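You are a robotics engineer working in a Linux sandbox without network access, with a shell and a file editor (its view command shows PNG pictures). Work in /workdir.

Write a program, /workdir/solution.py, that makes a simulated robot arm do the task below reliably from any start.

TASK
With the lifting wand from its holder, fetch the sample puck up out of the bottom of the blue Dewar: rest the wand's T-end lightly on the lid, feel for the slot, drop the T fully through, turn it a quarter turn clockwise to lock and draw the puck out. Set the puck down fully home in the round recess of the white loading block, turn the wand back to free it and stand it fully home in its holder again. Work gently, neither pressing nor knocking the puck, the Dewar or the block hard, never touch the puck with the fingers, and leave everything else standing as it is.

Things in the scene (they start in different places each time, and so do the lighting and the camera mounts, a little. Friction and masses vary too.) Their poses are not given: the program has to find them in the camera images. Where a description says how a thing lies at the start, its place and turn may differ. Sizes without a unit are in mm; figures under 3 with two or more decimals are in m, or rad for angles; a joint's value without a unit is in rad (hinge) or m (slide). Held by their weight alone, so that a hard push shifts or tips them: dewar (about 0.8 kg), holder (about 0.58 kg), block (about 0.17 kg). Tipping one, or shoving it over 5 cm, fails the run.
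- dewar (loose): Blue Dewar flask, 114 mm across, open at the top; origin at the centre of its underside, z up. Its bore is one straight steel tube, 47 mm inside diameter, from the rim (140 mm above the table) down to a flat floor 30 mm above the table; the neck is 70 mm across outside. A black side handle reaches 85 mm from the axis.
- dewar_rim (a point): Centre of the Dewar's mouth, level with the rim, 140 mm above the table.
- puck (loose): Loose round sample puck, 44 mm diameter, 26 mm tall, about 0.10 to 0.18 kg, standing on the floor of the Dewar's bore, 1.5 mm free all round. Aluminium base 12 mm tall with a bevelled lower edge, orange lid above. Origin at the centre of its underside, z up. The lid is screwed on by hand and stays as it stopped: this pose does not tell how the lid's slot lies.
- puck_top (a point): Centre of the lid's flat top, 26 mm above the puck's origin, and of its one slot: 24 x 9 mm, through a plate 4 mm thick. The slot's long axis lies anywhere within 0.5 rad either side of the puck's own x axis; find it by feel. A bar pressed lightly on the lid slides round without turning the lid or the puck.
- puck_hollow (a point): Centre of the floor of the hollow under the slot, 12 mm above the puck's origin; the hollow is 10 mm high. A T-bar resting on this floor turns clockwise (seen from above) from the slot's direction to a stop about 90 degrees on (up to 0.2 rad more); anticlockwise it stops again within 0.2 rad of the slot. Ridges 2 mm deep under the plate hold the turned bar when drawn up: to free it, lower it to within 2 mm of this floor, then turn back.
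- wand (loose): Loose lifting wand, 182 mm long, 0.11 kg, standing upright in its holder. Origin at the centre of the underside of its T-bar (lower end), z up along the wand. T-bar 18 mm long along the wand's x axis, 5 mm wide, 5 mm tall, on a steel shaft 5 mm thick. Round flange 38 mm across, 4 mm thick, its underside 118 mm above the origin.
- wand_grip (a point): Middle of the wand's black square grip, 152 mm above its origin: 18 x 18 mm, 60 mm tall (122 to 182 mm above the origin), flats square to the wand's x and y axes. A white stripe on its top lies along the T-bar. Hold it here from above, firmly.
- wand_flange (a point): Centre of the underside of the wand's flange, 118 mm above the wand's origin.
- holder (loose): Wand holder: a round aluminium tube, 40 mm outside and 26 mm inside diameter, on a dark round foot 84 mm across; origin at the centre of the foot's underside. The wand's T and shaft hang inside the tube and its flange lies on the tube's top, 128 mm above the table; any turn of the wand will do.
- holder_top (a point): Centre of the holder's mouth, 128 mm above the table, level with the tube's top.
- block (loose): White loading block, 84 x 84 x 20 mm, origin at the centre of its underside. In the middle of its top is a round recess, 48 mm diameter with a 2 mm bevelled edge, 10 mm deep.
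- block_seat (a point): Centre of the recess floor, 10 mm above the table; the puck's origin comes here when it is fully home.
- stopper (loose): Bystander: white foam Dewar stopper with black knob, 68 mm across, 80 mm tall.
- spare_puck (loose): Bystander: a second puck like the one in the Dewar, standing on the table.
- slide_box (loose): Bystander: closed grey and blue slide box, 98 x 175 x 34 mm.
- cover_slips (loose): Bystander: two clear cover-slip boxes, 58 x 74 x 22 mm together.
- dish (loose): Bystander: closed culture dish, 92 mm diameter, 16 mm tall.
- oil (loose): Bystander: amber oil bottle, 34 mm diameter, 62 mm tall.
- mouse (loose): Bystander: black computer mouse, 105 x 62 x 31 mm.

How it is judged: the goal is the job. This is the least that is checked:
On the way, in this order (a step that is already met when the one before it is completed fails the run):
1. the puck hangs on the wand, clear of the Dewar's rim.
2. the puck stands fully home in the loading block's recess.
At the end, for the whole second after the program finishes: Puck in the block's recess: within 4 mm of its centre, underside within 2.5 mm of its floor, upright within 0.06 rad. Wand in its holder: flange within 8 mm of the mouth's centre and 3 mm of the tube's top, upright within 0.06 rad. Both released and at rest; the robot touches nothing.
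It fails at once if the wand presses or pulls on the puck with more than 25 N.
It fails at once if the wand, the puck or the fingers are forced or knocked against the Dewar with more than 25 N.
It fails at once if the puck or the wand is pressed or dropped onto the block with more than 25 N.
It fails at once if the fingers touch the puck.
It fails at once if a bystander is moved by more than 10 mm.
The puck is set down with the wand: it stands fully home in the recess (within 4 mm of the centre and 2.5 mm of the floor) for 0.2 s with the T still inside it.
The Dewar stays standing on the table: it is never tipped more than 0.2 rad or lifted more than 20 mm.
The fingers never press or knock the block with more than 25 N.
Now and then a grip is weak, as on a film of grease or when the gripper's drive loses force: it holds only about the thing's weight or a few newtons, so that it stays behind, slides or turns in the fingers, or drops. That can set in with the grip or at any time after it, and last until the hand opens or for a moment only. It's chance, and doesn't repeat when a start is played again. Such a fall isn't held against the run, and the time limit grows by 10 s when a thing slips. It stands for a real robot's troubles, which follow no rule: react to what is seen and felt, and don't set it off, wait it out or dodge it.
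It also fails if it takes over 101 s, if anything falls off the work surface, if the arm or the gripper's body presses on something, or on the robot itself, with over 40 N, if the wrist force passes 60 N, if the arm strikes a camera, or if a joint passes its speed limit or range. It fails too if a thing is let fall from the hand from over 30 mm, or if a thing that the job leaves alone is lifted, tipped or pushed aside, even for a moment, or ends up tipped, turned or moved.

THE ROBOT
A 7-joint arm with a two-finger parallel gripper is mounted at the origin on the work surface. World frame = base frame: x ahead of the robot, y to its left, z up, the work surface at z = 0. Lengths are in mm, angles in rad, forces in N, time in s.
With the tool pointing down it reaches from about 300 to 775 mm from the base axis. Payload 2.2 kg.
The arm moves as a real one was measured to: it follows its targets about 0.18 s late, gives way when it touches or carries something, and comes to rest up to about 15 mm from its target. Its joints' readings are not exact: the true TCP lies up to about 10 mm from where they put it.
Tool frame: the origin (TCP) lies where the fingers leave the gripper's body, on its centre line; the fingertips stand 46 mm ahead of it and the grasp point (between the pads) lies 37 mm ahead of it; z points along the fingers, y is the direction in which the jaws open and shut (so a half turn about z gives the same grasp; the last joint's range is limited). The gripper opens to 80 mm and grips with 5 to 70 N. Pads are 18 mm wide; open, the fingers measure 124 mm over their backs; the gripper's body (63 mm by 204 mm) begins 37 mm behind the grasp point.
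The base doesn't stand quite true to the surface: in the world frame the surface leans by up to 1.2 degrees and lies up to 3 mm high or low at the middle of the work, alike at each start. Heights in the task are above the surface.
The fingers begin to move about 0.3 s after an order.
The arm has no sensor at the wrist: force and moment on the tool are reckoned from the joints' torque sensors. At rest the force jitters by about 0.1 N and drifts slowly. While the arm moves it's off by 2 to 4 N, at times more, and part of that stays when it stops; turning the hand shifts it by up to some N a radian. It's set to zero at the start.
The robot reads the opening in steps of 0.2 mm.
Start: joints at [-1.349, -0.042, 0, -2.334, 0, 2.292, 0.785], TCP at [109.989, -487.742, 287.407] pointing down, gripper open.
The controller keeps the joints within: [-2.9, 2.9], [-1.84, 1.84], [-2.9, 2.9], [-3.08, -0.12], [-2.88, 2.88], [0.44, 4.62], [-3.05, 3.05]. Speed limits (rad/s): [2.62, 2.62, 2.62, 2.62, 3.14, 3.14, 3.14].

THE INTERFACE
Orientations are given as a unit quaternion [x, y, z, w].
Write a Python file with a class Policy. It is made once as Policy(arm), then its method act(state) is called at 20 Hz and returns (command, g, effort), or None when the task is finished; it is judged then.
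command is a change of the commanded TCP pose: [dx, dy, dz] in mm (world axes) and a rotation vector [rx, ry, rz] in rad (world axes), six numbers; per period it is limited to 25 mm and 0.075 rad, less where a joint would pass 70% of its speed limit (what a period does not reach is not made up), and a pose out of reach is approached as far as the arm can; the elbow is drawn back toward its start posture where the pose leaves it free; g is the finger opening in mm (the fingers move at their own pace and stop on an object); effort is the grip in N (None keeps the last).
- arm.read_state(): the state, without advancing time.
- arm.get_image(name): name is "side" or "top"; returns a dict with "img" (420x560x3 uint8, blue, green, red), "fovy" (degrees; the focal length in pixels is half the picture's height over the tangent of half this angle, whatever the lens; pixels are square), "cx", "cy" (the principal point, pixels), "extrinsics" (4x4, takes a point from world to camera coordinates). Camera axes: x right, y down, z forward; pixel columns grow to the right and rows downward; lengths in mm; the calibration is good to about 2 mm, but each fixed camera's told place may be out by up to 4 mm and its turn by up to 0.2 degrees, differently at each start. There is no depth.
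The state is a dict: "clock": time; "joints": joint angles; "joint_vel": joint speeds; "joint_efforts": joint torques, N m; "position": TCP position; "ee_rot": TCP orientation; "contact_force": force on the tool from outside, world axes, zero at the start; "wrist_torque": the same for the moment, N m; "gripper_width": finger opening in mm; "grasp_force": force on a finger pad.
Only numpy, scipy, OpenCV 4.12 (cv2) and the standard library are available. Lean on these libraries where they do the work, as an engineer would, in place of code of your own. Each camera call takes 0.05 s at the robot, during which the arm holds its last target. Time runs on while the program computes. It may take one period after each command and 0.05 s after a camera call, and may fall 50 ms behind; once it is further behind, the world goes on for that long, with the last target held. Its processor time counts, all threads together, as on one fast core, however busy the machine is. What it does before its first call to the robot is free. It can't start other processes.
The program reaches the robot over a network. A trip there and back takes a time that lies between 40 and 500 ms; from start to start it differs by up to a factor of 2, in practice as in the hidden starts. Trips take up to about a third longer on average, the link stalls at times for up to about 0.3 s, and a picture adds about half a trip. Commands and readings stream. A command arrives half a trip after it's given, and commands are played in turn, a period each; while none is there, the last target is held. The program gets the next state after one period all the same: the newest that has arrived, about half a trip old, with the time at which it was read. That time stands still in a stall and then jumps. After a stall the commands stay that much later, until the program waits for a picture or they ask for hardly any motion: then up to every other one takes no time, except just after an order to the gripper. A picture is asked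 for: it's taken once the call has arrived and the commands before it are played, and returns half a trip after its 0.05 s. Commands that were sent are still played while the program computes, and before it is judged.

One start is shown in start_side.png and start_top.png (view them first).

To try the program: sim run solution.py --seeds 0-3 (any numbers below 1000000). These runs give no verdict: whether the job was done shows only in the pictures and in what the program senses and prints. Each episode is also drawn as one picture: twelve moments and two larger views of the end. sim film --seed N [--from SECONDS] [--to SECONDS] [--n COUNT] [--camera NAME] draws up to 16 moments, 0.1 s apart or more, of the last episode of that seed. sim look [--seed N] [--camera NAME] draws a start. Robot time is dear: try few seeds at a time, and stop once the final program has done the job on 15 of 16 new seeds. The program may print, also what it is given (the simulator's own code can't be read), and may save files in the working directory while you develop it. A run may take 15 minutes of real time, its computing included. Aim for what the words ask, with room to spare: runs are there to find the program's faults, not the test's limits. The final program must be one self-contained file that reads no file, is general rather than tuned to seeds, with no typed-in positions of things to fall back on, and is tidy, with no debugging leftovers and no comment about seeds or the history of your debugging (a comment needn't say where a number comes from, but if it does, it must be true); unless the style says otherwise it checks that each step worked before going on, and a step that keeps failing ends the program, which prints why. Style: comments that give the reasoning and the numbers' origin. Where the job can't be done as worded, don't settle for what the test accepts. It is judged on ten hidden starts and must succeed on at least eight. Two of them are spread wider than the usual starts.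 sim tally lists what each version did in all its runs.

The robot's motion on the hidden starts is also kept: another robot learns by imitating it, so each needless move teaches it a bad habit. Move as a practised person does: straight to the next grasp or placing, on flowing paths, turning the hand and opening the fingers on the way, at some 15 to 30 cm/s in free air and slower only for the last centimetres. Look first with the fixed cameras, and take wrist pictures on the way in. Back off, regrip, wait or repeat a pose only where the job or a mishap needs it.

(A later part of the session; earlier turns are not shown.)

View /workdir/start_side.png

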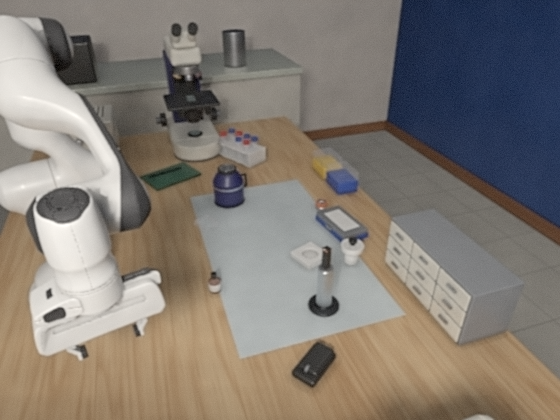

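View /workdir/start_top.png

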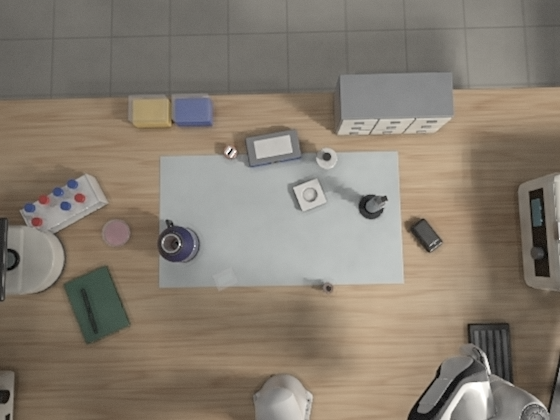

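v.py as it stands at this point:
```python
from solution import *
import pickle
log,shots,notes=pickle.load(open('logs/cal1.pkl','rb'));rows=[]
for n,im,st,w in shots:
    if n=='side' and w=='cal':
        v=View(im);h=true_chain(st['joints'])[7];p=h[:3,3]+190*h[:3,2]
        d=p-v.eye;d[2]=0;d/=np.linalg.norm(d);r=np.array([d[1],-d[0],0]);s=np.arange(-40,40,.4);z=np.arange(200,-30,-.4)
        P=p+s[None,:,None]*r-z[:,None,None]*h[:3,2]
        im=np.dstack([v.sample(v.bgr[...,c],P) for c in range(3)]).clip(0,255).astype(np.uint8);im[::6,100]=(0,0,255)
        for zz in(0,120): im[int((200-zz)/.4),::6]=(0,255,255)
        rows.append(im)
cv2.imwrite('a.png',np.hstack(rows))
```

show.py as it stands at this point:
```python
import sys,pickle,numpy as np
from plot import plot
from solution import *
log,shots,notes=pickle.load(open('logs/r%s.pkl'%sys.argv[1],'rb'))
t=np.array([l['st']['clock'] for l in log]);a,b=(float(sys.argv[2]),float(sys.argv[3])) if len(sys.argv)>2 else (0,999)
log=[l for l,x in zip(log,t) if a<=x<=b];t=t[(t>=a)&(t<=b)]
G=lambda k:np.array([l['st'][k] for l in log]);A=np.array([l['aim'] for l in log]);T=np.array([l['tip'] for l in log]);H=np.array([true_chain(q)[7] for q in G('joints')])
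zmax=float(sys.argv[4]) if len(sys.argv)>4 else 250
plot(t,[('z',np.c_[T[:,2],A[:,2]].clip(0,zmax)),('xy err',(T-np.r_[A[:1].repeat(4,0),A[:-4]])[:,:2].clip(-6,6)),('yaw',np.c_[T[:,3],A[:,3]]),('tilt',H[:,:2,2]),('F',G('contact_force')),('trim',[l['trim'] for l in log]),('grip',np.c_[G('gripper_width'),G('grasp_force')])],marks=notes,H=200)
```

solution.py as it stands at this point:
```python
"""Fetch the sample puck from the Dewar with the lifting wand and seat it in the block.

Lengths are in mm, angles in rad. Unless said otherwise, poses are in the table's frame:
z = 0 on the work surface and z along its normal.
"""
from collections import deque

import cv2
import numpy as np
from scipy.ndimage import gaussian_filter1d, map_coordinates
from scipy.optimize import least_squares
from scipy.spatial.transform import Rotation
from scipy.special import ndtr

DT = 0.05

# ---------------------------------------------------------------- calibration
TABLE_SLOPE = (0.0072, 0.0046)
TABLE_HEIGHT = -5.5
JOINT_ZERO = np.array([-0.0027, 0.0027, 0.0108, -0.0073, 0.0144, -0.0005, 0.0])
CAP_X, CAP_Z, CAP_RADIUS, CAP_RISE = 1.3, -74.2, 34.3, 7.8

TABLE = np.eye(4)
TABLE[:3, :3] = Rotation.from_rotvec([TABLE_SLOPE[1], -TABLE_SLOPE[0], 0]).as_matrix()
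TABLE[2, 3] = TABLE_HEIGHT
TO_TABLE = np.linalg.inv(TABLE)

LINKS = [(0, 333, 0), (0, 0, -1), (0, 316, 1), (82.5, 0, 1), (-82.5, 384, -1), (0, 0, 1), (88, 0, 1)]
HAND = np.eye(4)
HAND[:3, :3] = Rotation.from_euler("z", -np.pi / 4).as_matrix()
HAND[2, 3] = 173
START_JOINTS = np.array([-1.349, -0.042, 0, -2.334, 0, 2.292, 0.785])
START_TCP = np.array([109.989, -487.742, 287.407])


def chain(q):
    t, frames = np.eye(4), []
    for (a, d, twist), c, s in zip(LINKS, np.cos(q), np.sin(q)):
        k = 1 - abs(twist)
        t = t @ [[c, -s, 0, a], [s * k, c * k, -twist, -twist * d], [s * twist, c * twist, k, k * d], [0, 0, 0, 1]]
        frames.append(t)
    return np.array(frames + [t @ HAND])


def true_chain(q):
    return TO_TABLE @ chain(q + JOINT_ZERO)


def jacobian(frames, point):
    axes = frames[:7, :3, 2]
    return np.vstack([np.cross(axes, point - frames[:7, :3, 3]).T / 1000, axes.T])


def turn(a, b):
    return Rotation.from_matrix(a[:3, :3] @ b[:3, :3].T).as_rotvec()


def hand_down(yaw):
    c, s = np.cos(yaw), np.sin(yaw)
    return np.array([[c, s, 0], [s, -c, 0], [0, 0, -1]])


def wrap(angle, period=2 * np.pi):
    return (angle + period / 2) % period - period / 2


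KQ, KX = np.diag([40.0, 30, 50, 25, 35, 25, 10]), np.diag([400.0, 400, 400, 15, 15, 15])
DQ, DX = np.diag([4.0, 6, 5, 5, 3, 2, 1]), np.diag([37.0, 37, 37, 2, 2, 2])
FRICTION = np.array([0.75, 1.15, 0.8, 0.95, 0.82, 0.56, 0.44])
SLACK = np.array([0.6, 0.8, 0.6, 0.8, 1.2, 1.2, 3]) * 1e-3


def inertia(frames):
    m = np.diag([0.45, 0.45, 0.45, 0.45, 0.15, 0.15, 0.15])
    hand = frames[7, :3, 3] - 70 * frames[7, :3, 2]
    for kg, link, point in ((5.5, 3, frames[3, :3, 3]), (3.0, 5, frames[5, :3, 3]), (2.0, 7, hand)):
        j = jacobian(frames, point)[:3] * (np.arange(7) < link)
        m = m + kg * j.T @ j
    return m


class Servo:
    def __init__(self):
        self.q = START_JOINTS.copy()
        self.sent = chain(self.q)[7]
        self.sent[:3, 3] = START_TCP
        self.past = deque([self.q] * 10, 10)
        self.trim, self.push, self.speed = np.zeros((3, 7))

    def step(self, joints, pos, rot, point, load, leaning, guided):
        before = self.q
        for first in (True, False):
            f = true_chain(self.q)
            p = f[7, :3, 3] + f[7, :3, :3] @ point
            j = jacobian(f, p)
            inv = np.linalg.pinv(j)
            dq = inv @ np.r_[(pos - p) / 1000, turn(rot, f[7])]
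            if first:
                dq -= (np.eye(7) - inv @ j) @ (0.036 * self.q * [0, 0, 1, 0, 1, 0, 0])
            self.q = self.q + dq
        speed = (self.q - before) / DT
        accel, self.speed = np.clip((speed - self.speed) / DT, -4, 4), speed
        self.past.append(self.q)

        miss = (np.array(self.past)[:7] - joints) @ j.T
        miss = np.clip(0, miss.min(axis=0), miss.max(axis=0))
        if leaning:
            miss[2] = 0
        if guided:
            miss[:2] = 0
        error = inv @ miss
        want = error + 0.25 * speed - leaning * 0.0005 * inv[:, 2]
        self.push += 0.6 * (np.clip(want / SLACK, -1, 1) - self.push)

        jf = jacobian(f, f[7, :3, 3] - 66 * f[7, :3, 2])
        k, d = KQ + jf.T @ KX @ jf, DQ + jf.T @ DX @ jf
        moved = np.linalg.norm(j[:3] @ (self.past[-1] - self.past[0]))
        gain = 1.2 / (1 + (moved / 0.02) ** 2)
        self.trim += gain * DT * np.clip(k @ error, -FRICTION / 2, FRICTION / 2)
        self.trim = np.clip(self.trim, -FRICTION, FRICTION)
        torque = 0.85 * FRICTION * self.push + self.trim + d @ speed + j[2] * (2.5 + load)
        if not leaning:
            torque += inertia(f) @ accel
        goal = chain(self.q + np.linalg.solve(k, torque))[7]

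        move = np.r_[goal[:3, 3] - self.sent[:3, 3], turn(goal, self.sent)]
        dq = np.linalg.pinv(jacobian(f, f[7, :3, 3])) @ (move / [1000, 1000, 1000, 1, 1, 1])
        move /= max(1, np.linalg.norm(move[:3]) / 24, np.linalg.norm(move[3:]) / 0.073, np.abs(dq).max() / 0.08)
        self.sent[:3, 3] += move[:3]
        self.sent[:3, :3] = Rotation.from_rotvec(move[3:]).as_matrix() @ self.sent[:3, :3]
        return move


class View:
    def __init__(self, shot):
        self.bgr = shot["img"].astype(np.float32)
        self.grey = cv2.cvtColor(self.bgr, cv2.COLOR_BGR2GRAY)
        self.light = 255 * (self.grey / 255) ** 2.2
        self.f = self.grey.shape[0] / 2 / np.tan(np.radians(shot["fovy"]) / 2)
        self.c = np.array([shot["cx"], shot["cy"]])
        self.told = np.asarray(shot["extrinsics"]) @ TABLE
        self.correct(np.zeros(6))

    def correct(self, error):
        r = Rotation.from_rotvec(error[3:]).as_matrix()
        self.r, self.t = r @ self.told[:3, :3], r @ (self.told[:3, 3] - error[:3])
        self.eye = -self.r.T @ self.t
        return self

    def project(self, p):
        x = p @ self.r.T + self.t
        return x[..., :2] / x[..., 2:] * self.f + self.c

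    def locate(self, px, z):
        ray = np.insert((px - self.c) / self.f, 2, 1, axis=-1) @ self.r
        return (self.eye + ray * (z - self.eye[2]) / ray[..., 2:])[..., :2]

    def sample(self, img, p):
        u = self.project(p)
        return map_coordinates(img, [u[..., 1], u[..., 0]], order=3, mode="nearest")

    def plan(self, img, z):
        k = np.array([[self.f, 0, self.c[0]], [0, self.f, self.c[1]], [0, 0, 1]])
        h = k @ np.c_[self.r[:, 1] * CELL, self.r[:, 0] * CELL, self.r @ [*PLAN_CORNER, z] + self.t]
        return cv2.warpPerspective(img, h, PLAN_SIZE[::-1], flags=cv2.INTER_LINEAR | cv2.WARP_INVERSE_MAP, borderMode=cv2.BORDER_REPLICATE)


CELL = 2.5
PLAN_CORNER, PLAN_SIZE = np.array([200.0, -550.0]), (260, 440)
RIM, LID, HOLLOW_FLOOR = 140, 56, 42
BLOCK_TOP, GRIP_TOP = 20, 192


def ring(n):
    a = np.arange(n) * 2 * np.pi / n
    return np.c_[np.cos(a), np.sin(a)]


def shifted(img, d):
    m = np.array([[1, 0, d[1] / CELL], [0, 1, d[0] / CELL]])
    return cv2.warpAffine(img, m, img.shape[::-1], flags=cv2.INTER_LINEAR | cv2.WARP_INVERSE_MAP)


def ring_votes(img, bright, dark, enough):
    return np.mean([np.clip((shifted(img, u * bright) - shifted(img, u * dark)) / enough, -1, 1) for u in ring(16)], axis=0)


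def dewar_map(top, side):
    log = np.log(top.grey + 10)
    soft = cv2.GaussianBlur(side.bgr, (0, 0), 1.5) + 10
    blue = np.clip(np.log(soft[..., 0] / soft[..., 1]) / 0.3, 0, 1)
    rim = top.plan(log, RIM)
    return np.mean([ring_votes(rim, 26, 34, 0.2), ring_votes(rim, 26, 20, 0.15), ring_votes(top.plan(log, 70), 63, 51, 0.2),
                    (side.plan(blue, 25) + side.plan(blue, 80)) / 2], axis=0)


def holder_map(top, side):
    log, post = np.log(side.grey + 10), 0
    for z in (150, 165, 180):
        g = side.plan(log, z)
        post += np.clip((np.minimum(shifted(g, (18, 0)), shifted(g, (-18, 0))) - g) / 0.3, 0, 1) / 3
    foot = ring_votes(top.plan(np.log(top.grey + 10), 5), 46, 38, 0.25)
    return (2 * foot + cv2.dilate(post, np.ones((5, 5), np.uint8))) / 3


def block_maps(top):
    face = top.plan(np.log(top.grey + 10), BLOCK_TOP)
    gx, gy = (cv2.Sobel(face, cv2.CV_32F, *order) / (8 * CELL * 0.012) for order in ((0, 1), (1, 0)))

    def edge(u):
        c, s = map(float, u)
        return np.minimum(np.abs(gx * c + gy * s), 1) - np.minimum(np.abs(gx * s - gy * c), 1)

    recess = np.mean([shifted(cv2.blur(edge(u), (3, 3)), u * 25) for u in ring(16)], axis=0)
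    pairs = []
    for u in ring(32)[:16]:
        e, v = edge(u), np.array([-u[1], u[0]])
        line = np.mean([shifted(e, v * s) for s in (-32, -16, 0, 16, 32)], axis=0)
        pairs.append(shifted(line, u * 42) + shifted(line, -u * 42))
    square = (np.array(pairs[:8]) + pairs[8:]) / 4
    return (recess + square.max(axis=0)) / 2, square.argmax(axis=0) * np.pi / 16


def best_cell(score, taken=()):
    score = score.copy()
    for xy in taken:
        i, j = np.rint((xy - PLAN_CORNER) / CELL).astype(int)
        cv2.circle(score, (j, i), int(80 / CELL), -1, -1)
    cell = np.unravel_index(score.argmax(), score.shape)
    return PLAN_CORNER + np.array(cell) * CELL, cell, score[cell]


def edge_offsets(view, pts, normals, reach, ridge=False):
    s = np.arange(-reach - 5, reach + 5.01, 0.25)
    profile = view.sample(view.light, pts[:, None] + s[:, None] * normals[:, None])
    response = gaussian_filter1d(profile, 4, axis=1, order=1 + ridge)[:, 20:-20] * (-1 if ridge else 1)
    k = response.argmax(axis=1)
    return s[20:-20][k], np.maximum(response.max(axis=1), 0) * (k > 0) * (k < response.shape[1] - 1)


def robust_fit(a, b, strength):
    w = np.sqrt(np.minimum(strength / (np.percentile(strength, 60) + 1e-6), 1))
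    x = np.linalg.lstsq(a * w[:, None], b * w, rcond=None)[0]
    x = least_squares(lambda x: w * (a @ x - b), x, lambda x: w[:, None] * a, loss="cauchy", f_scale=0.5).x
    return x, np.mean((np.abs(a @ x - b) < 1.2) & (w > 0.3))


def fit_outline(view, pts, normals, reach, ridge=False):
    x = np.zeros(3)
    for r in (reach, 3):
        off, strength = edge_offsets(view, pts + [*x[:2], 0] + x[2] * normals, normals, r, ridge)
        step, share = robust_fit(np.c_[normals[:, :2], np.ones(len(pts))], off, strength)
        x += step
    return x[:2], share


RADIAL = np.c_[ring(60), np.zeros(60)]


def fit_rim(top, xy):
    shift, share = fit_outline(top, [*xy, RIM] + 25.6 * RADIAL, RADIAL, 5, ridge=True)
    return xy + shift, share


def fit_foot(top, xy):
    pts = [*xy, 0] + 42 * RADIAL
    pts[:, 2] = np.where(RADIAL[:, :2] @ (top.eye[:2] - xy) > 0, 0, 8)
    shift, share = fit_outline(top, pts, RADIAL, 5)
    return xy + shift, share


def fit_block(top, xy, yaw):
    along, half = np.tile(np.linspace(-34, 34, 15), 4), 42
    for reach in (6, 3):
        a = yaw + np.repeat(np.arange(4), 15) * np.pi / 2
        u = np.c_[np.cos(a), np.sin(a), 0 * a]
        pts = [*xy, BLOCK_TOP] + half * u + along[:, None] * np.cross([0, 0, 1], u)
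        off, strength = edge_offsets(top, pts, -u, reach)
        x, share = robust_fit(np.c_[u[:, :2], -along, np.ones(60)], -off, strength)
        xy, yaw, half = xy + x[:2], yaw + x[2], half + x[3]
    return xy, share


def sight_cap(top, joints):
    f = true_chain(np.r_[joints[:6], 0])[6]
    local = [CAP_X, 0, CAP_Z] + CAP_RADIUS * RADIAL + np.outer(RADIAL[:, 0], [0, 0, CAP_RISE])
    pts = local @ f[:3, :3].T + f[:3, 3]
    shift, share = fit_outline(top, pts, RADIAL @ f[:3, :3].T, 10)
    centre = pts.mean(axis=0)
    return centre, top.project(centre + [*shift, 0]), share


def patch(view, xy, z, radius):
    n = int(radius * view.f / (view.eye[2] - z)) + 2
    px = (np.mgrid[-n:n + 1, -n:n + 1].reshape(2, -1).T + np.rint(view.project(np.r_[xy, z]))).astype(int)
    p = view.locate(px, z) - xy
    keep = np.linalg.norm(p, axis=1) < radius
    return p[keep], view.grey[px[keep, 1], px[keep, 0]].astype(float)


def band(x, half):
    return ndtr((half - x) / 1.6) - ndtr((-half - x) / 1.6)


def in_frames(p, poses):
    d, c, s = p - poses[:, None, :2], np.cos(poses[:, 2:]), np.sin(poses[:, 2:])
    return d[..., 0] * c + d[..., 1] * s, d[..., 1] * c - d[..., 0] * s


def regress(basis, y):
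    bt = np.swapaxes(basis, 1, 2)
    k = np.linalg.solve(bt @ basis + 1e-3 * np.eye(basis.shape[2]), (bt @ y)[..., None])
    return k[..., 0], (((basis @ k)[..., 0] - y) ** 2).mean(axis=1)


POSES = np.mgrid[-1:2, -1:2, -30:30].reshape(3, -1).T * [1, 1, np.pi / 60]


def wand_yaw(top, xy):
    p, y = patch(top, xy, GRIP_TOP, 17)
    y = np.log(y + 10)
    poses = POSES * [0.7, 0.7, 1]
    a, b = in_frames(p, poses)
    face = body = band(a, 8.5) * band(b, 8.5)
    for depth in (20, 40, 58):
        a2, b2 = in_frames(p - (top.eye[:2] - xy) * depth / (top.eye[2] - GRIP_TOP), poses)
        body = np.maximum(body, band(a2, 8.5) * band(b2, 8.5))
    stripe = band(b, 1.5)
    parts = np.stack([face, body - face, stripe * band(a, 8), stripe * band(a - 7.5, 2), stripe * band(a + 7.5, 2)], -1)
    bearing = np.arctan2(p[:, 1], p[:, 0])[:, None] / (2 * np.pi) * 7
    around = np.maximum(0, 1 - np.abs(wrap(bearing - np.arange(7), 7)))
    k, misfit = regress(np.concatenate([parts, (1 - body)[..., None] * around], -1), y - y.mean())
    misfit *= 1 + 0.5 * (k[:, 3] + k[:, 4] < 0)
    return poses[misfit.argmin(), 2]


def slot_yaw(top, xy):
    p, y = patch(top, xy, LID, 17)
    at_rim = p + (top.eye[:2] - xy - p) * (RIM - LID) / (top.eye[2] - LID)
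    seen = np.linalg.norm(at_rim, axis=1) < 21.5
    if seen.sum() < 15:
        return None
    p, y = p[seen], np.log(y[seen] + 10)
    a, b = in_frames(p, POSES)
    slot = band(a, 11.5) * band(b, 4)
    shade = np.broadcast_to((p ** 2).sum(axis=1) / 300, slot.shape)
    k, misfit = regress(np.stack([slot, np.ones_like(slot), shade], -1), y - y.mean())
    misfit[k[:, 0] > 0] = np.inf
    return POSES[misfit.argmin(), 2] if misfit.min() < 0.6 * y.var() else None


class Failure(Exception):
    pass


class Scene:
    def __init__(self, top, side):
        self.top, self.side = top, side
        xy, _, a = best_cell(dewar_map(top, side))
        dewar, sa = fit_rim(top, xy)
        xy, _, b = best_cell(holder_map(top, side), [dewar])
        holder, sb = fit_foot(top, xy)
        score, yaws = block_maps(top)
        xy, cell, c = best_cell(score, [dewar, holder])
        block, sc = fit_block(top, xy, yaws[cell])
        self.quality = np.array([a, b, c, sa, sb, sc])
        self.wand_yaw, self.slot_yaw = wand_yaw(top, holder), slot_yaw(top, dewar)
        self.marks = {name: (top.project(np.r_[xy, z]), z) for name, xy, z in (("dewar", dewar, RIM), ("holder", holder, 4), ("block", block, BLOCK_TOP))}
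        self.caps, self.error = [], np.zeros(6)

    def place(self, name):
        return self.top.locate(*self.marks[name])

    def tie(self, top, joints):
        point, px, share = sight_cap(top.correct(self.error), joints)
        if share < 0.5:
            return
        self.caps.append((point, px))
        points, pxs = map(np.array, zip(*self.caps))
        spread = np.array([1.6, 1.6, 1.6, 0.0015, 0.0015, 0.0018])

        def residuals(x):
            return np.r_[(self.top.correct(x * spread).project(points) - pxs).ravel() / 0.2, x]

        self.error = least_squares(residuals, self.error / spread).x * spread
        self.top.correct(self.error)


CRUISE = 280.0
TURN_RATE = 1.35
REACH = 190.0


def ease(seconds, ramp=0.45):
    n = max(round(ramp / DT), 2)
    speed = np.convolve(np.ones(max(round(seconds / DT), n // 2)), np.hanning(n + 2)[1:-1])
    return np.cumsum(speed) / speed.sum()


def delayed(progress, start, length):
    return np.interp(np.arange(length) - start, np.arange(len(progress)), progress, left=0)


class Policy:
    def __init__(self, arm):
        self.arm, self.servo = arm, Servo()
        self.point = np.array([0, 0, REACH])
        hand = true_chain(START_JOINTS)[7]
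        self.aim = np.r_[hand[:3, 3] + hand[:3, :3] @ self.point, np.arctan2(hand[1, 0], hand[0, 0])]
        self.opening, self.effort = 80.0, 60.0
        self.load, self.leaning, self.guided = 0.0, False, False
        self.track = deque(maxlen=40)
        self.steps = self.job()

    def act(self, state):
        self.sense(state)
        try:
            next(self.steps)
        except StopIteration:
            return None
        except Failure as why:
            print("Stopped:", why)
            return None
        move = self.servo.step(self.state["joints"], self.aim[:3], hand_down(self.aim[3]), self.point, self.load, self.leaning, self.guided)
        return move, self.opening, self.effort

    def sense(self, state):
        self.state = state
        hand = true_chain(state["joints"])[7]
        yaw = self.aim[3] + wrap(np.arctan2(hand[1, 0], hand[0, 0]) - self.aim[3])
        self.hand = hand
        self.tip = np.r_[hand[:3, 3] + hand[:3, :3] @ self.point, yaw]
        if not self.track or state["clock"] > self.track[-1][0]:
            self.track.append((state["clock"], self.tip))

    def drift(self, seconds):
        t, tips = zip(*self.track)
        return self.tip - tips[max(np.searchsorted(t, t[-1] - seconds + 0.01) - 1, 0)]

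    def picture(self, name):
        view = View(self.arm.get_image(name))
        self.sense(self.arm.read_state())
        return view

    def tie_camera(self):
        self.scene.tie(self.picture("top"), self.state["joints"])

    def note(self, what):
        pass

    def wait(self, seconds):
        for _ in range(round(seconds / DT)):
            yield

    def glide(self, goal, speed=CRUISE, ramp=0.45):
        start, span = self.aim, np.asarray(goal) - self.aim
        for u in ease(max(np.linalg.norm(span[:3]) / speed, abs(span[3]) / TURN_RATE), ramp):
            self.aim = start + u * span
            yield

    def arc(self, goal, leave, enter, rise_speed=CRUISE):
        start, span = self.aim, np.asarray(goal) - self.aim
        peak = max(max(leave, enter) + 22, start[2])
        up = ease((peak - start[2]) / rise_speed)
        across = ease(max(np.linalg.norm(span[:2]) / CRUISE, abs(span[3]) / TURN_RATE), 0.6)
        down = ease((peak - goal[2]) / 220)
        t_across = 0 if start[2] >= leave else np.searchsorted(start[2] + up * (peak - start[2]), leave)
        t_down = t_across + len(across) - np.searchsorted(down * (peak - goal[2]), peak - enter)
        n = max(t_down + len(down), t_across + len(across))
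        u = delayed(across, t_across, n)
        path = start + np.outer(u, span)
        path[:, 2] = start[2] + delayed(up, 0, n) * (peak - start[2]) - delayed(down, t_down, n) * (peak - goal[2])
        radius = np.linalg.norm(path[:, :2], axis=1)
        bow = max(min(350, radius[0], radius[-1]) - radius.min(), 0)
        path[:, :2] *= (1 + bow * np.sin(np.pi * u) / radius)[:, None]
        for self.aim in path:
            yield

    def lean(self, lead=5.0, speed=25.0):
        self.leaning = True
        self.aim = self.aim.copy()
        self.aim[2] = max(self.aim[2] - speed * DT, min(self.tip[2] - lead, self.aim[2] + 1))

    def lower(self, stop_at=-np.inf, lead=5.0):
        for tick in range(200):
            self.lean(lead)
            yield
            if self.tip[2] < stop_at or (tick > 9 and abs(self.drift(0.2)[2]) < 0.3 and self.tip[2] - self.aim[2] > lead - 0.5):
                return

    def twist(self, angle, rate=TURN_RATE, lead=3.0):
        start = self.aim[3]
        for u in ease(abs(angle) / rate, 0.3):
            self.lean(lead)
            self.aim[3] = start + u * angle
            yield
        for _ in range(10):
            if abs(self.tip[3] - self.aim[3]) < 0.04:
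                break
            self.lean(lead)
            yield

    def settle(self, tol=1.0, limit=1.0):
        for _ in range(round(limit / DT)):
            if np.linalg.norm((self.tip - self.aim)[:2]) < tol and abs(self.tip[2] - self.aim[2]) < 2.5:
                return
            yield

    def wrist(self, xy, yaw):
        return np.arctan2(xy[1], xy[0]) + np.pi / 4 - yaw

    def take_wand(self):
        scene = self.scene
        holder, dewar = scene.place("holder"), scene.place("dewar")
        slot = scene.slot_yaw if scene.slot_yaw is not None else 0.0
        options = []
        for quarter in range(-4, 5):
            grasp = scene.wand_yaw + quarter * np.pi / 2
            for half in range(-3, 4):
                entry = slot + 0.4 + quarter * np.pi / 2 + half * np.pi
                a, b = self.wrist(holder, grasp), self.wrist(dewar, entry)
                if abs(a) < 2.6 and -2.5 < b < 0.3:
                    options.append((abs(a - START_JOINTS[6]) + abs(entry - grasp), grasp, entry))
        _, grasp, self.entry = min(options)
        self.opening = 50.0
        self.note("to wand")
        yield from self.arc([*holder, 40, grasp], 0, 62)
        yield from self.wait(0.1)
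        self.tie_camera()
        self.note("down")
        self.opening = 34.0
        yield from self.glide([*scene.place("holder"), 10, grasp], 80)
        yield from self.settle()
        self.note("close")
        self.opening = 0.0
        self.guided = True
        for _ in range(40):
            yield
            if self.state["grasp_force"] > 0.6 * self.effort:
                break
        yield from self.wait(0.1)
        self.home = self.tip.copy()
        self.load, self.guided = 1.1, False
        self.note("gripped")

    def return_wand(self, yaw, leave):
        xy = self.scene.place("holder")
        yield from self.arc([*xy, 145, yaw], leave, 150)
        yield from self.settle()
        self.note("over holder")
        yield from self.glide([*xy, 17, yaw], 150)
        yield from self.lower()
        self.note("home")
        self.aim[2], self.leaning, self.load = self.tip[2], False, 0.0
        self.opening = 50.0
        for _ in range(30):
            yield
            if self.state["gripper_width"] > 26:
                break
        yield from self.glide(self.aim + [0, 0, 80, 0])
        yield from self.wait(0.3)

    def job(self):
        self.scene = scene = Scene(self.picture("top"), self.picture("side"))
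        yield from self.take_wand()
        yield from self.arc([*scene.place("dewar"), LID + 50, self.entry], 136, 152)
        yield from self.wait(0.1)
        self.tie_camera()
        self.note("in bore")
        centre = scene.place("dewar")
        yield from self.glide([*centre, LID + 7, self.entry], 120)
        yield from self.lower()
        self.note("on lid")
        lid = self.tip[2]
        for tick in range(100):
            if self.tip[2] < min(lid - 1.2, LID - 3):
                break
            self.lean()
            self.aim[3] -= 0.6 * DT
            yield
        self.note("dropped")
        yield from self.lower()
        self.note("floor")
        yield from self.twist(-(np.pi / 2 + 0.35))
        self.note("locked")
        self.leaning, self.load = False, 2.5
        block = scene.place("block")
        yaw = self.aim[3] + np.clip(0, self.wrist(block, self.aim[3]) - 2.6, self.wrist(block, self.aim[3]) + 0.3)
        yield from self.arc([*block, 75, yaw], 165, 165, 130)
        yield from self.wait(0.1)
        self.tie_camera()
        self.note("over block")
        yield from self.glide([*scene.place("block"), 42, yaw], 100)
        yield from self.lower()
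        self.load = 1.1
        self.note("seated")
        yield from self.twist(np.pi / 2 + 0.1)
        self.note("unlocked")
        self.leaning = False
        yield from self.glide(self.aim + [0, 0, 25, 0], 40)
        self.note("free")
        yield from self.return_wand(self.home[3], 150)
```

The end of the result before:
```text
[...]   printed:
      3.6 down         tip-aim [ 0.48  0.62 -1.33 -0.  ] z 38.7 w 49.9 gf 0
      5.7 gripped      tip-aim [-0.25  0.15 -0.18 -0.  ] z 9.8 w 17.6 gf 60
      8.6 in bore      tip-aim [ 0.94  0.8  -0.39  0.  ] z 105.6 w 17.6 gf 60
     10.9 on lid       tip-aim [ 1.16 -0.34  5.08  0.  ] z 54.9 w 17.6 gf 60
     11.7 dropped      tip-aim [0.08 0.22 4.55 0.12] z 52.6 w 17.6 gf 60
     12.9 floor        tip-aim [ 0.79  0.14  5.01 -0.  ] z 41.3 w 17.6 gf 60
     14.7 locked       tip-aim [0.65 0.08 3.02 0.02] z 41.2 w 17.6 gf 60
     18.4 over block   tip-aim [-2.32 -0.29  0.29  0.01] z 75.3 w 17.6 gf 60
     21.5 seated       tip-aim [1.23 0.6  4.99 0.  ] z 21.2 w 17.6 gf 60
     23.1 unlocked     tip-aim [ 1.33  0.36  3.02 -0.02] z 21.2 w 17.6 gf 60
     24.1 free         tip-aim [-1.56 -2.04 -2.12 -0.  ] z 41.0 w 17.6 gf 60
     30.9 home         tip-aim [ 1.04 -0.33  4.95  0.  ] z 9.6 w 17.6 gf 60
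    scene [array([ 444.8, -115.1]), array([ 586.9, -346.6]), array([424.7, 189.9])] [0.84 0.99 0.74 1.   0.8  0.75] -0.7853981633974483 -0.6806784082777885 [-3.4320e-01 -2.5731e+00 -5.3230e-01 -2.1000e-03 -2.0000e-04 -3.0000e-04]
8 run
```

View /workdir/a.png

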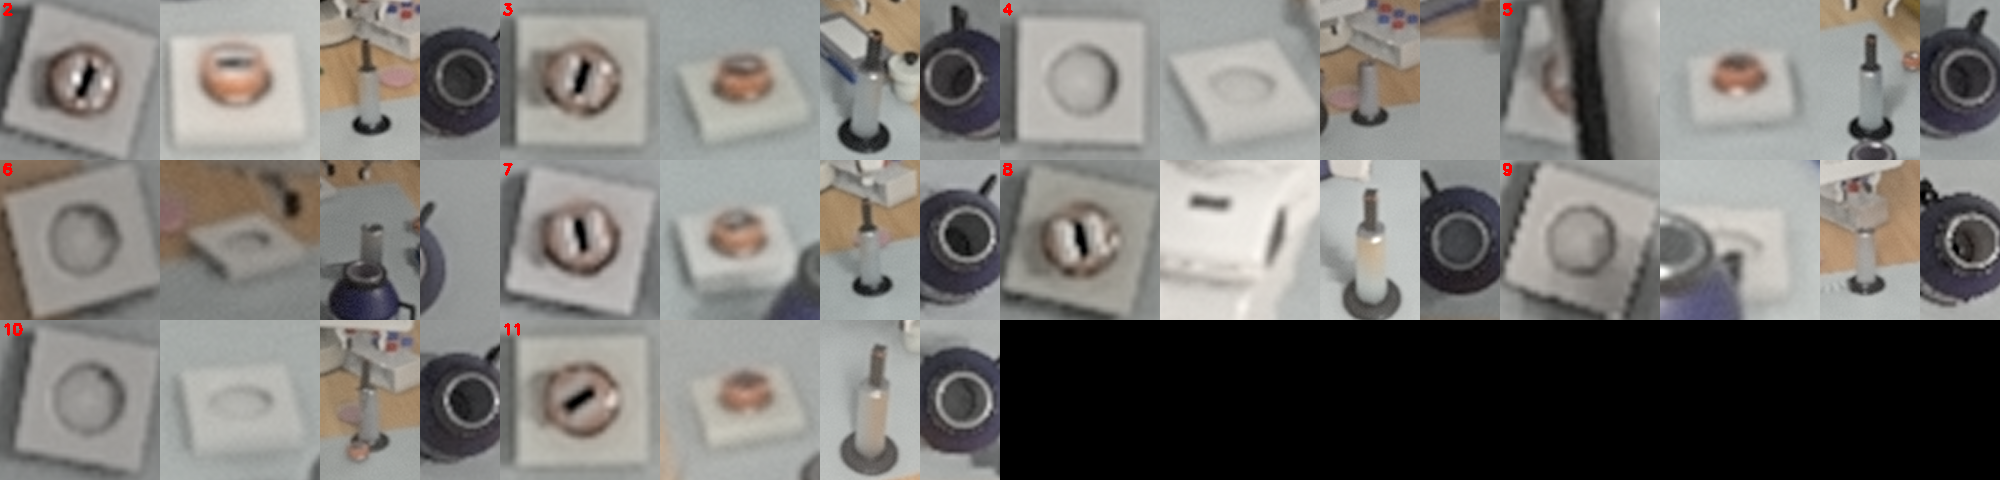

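```bash
cd /workdir; cat > v.py <<'E'
from solution import *
import pickle,sys
R=[[],[]]
for sd in range(2,12):
  log,shots,notes=pickle.load(open('logs/r%d.pkl'%sd,'rb'))
  for n,im,st,w in shots:
    if n=='side' and w in('in bore','over block'):
        v=View(im);h=true_chain(st['joints'])[7];p=h[:3,3]+190*h[:3,2]
        d=p-v.eye;d[2]=0;d/=np.linalg.norm(d);r=np.array([d[1],-d[0],0]);s=np.arange(-50,50,.5);z=np.arange(200,-80,-.5)
        P=p+s[None,:,None]*r-z[:,None,None]*h[:3,2]
        im=np.dstack([v.sample(v.bgr[...,c],P) for c in range(3)]).clip(0,255).astype(np.uint8);im[::8,100]=(0,0,255)
        for zz in(0,120): im[int((200-zz)/.5),::6]=(0,255,255)
        cv2.putText(im,str(sd),(2,14),0,.5,(0,0,255),2);R[w!='in bore'].append(im)
cv2.imwrite('a.png',np.vstack([np.hstack(r) for r in R]))
E
python3 v.py; python3 show.py 10 9 22 70
```

View /workdir/a.png

View /workdir/p.png

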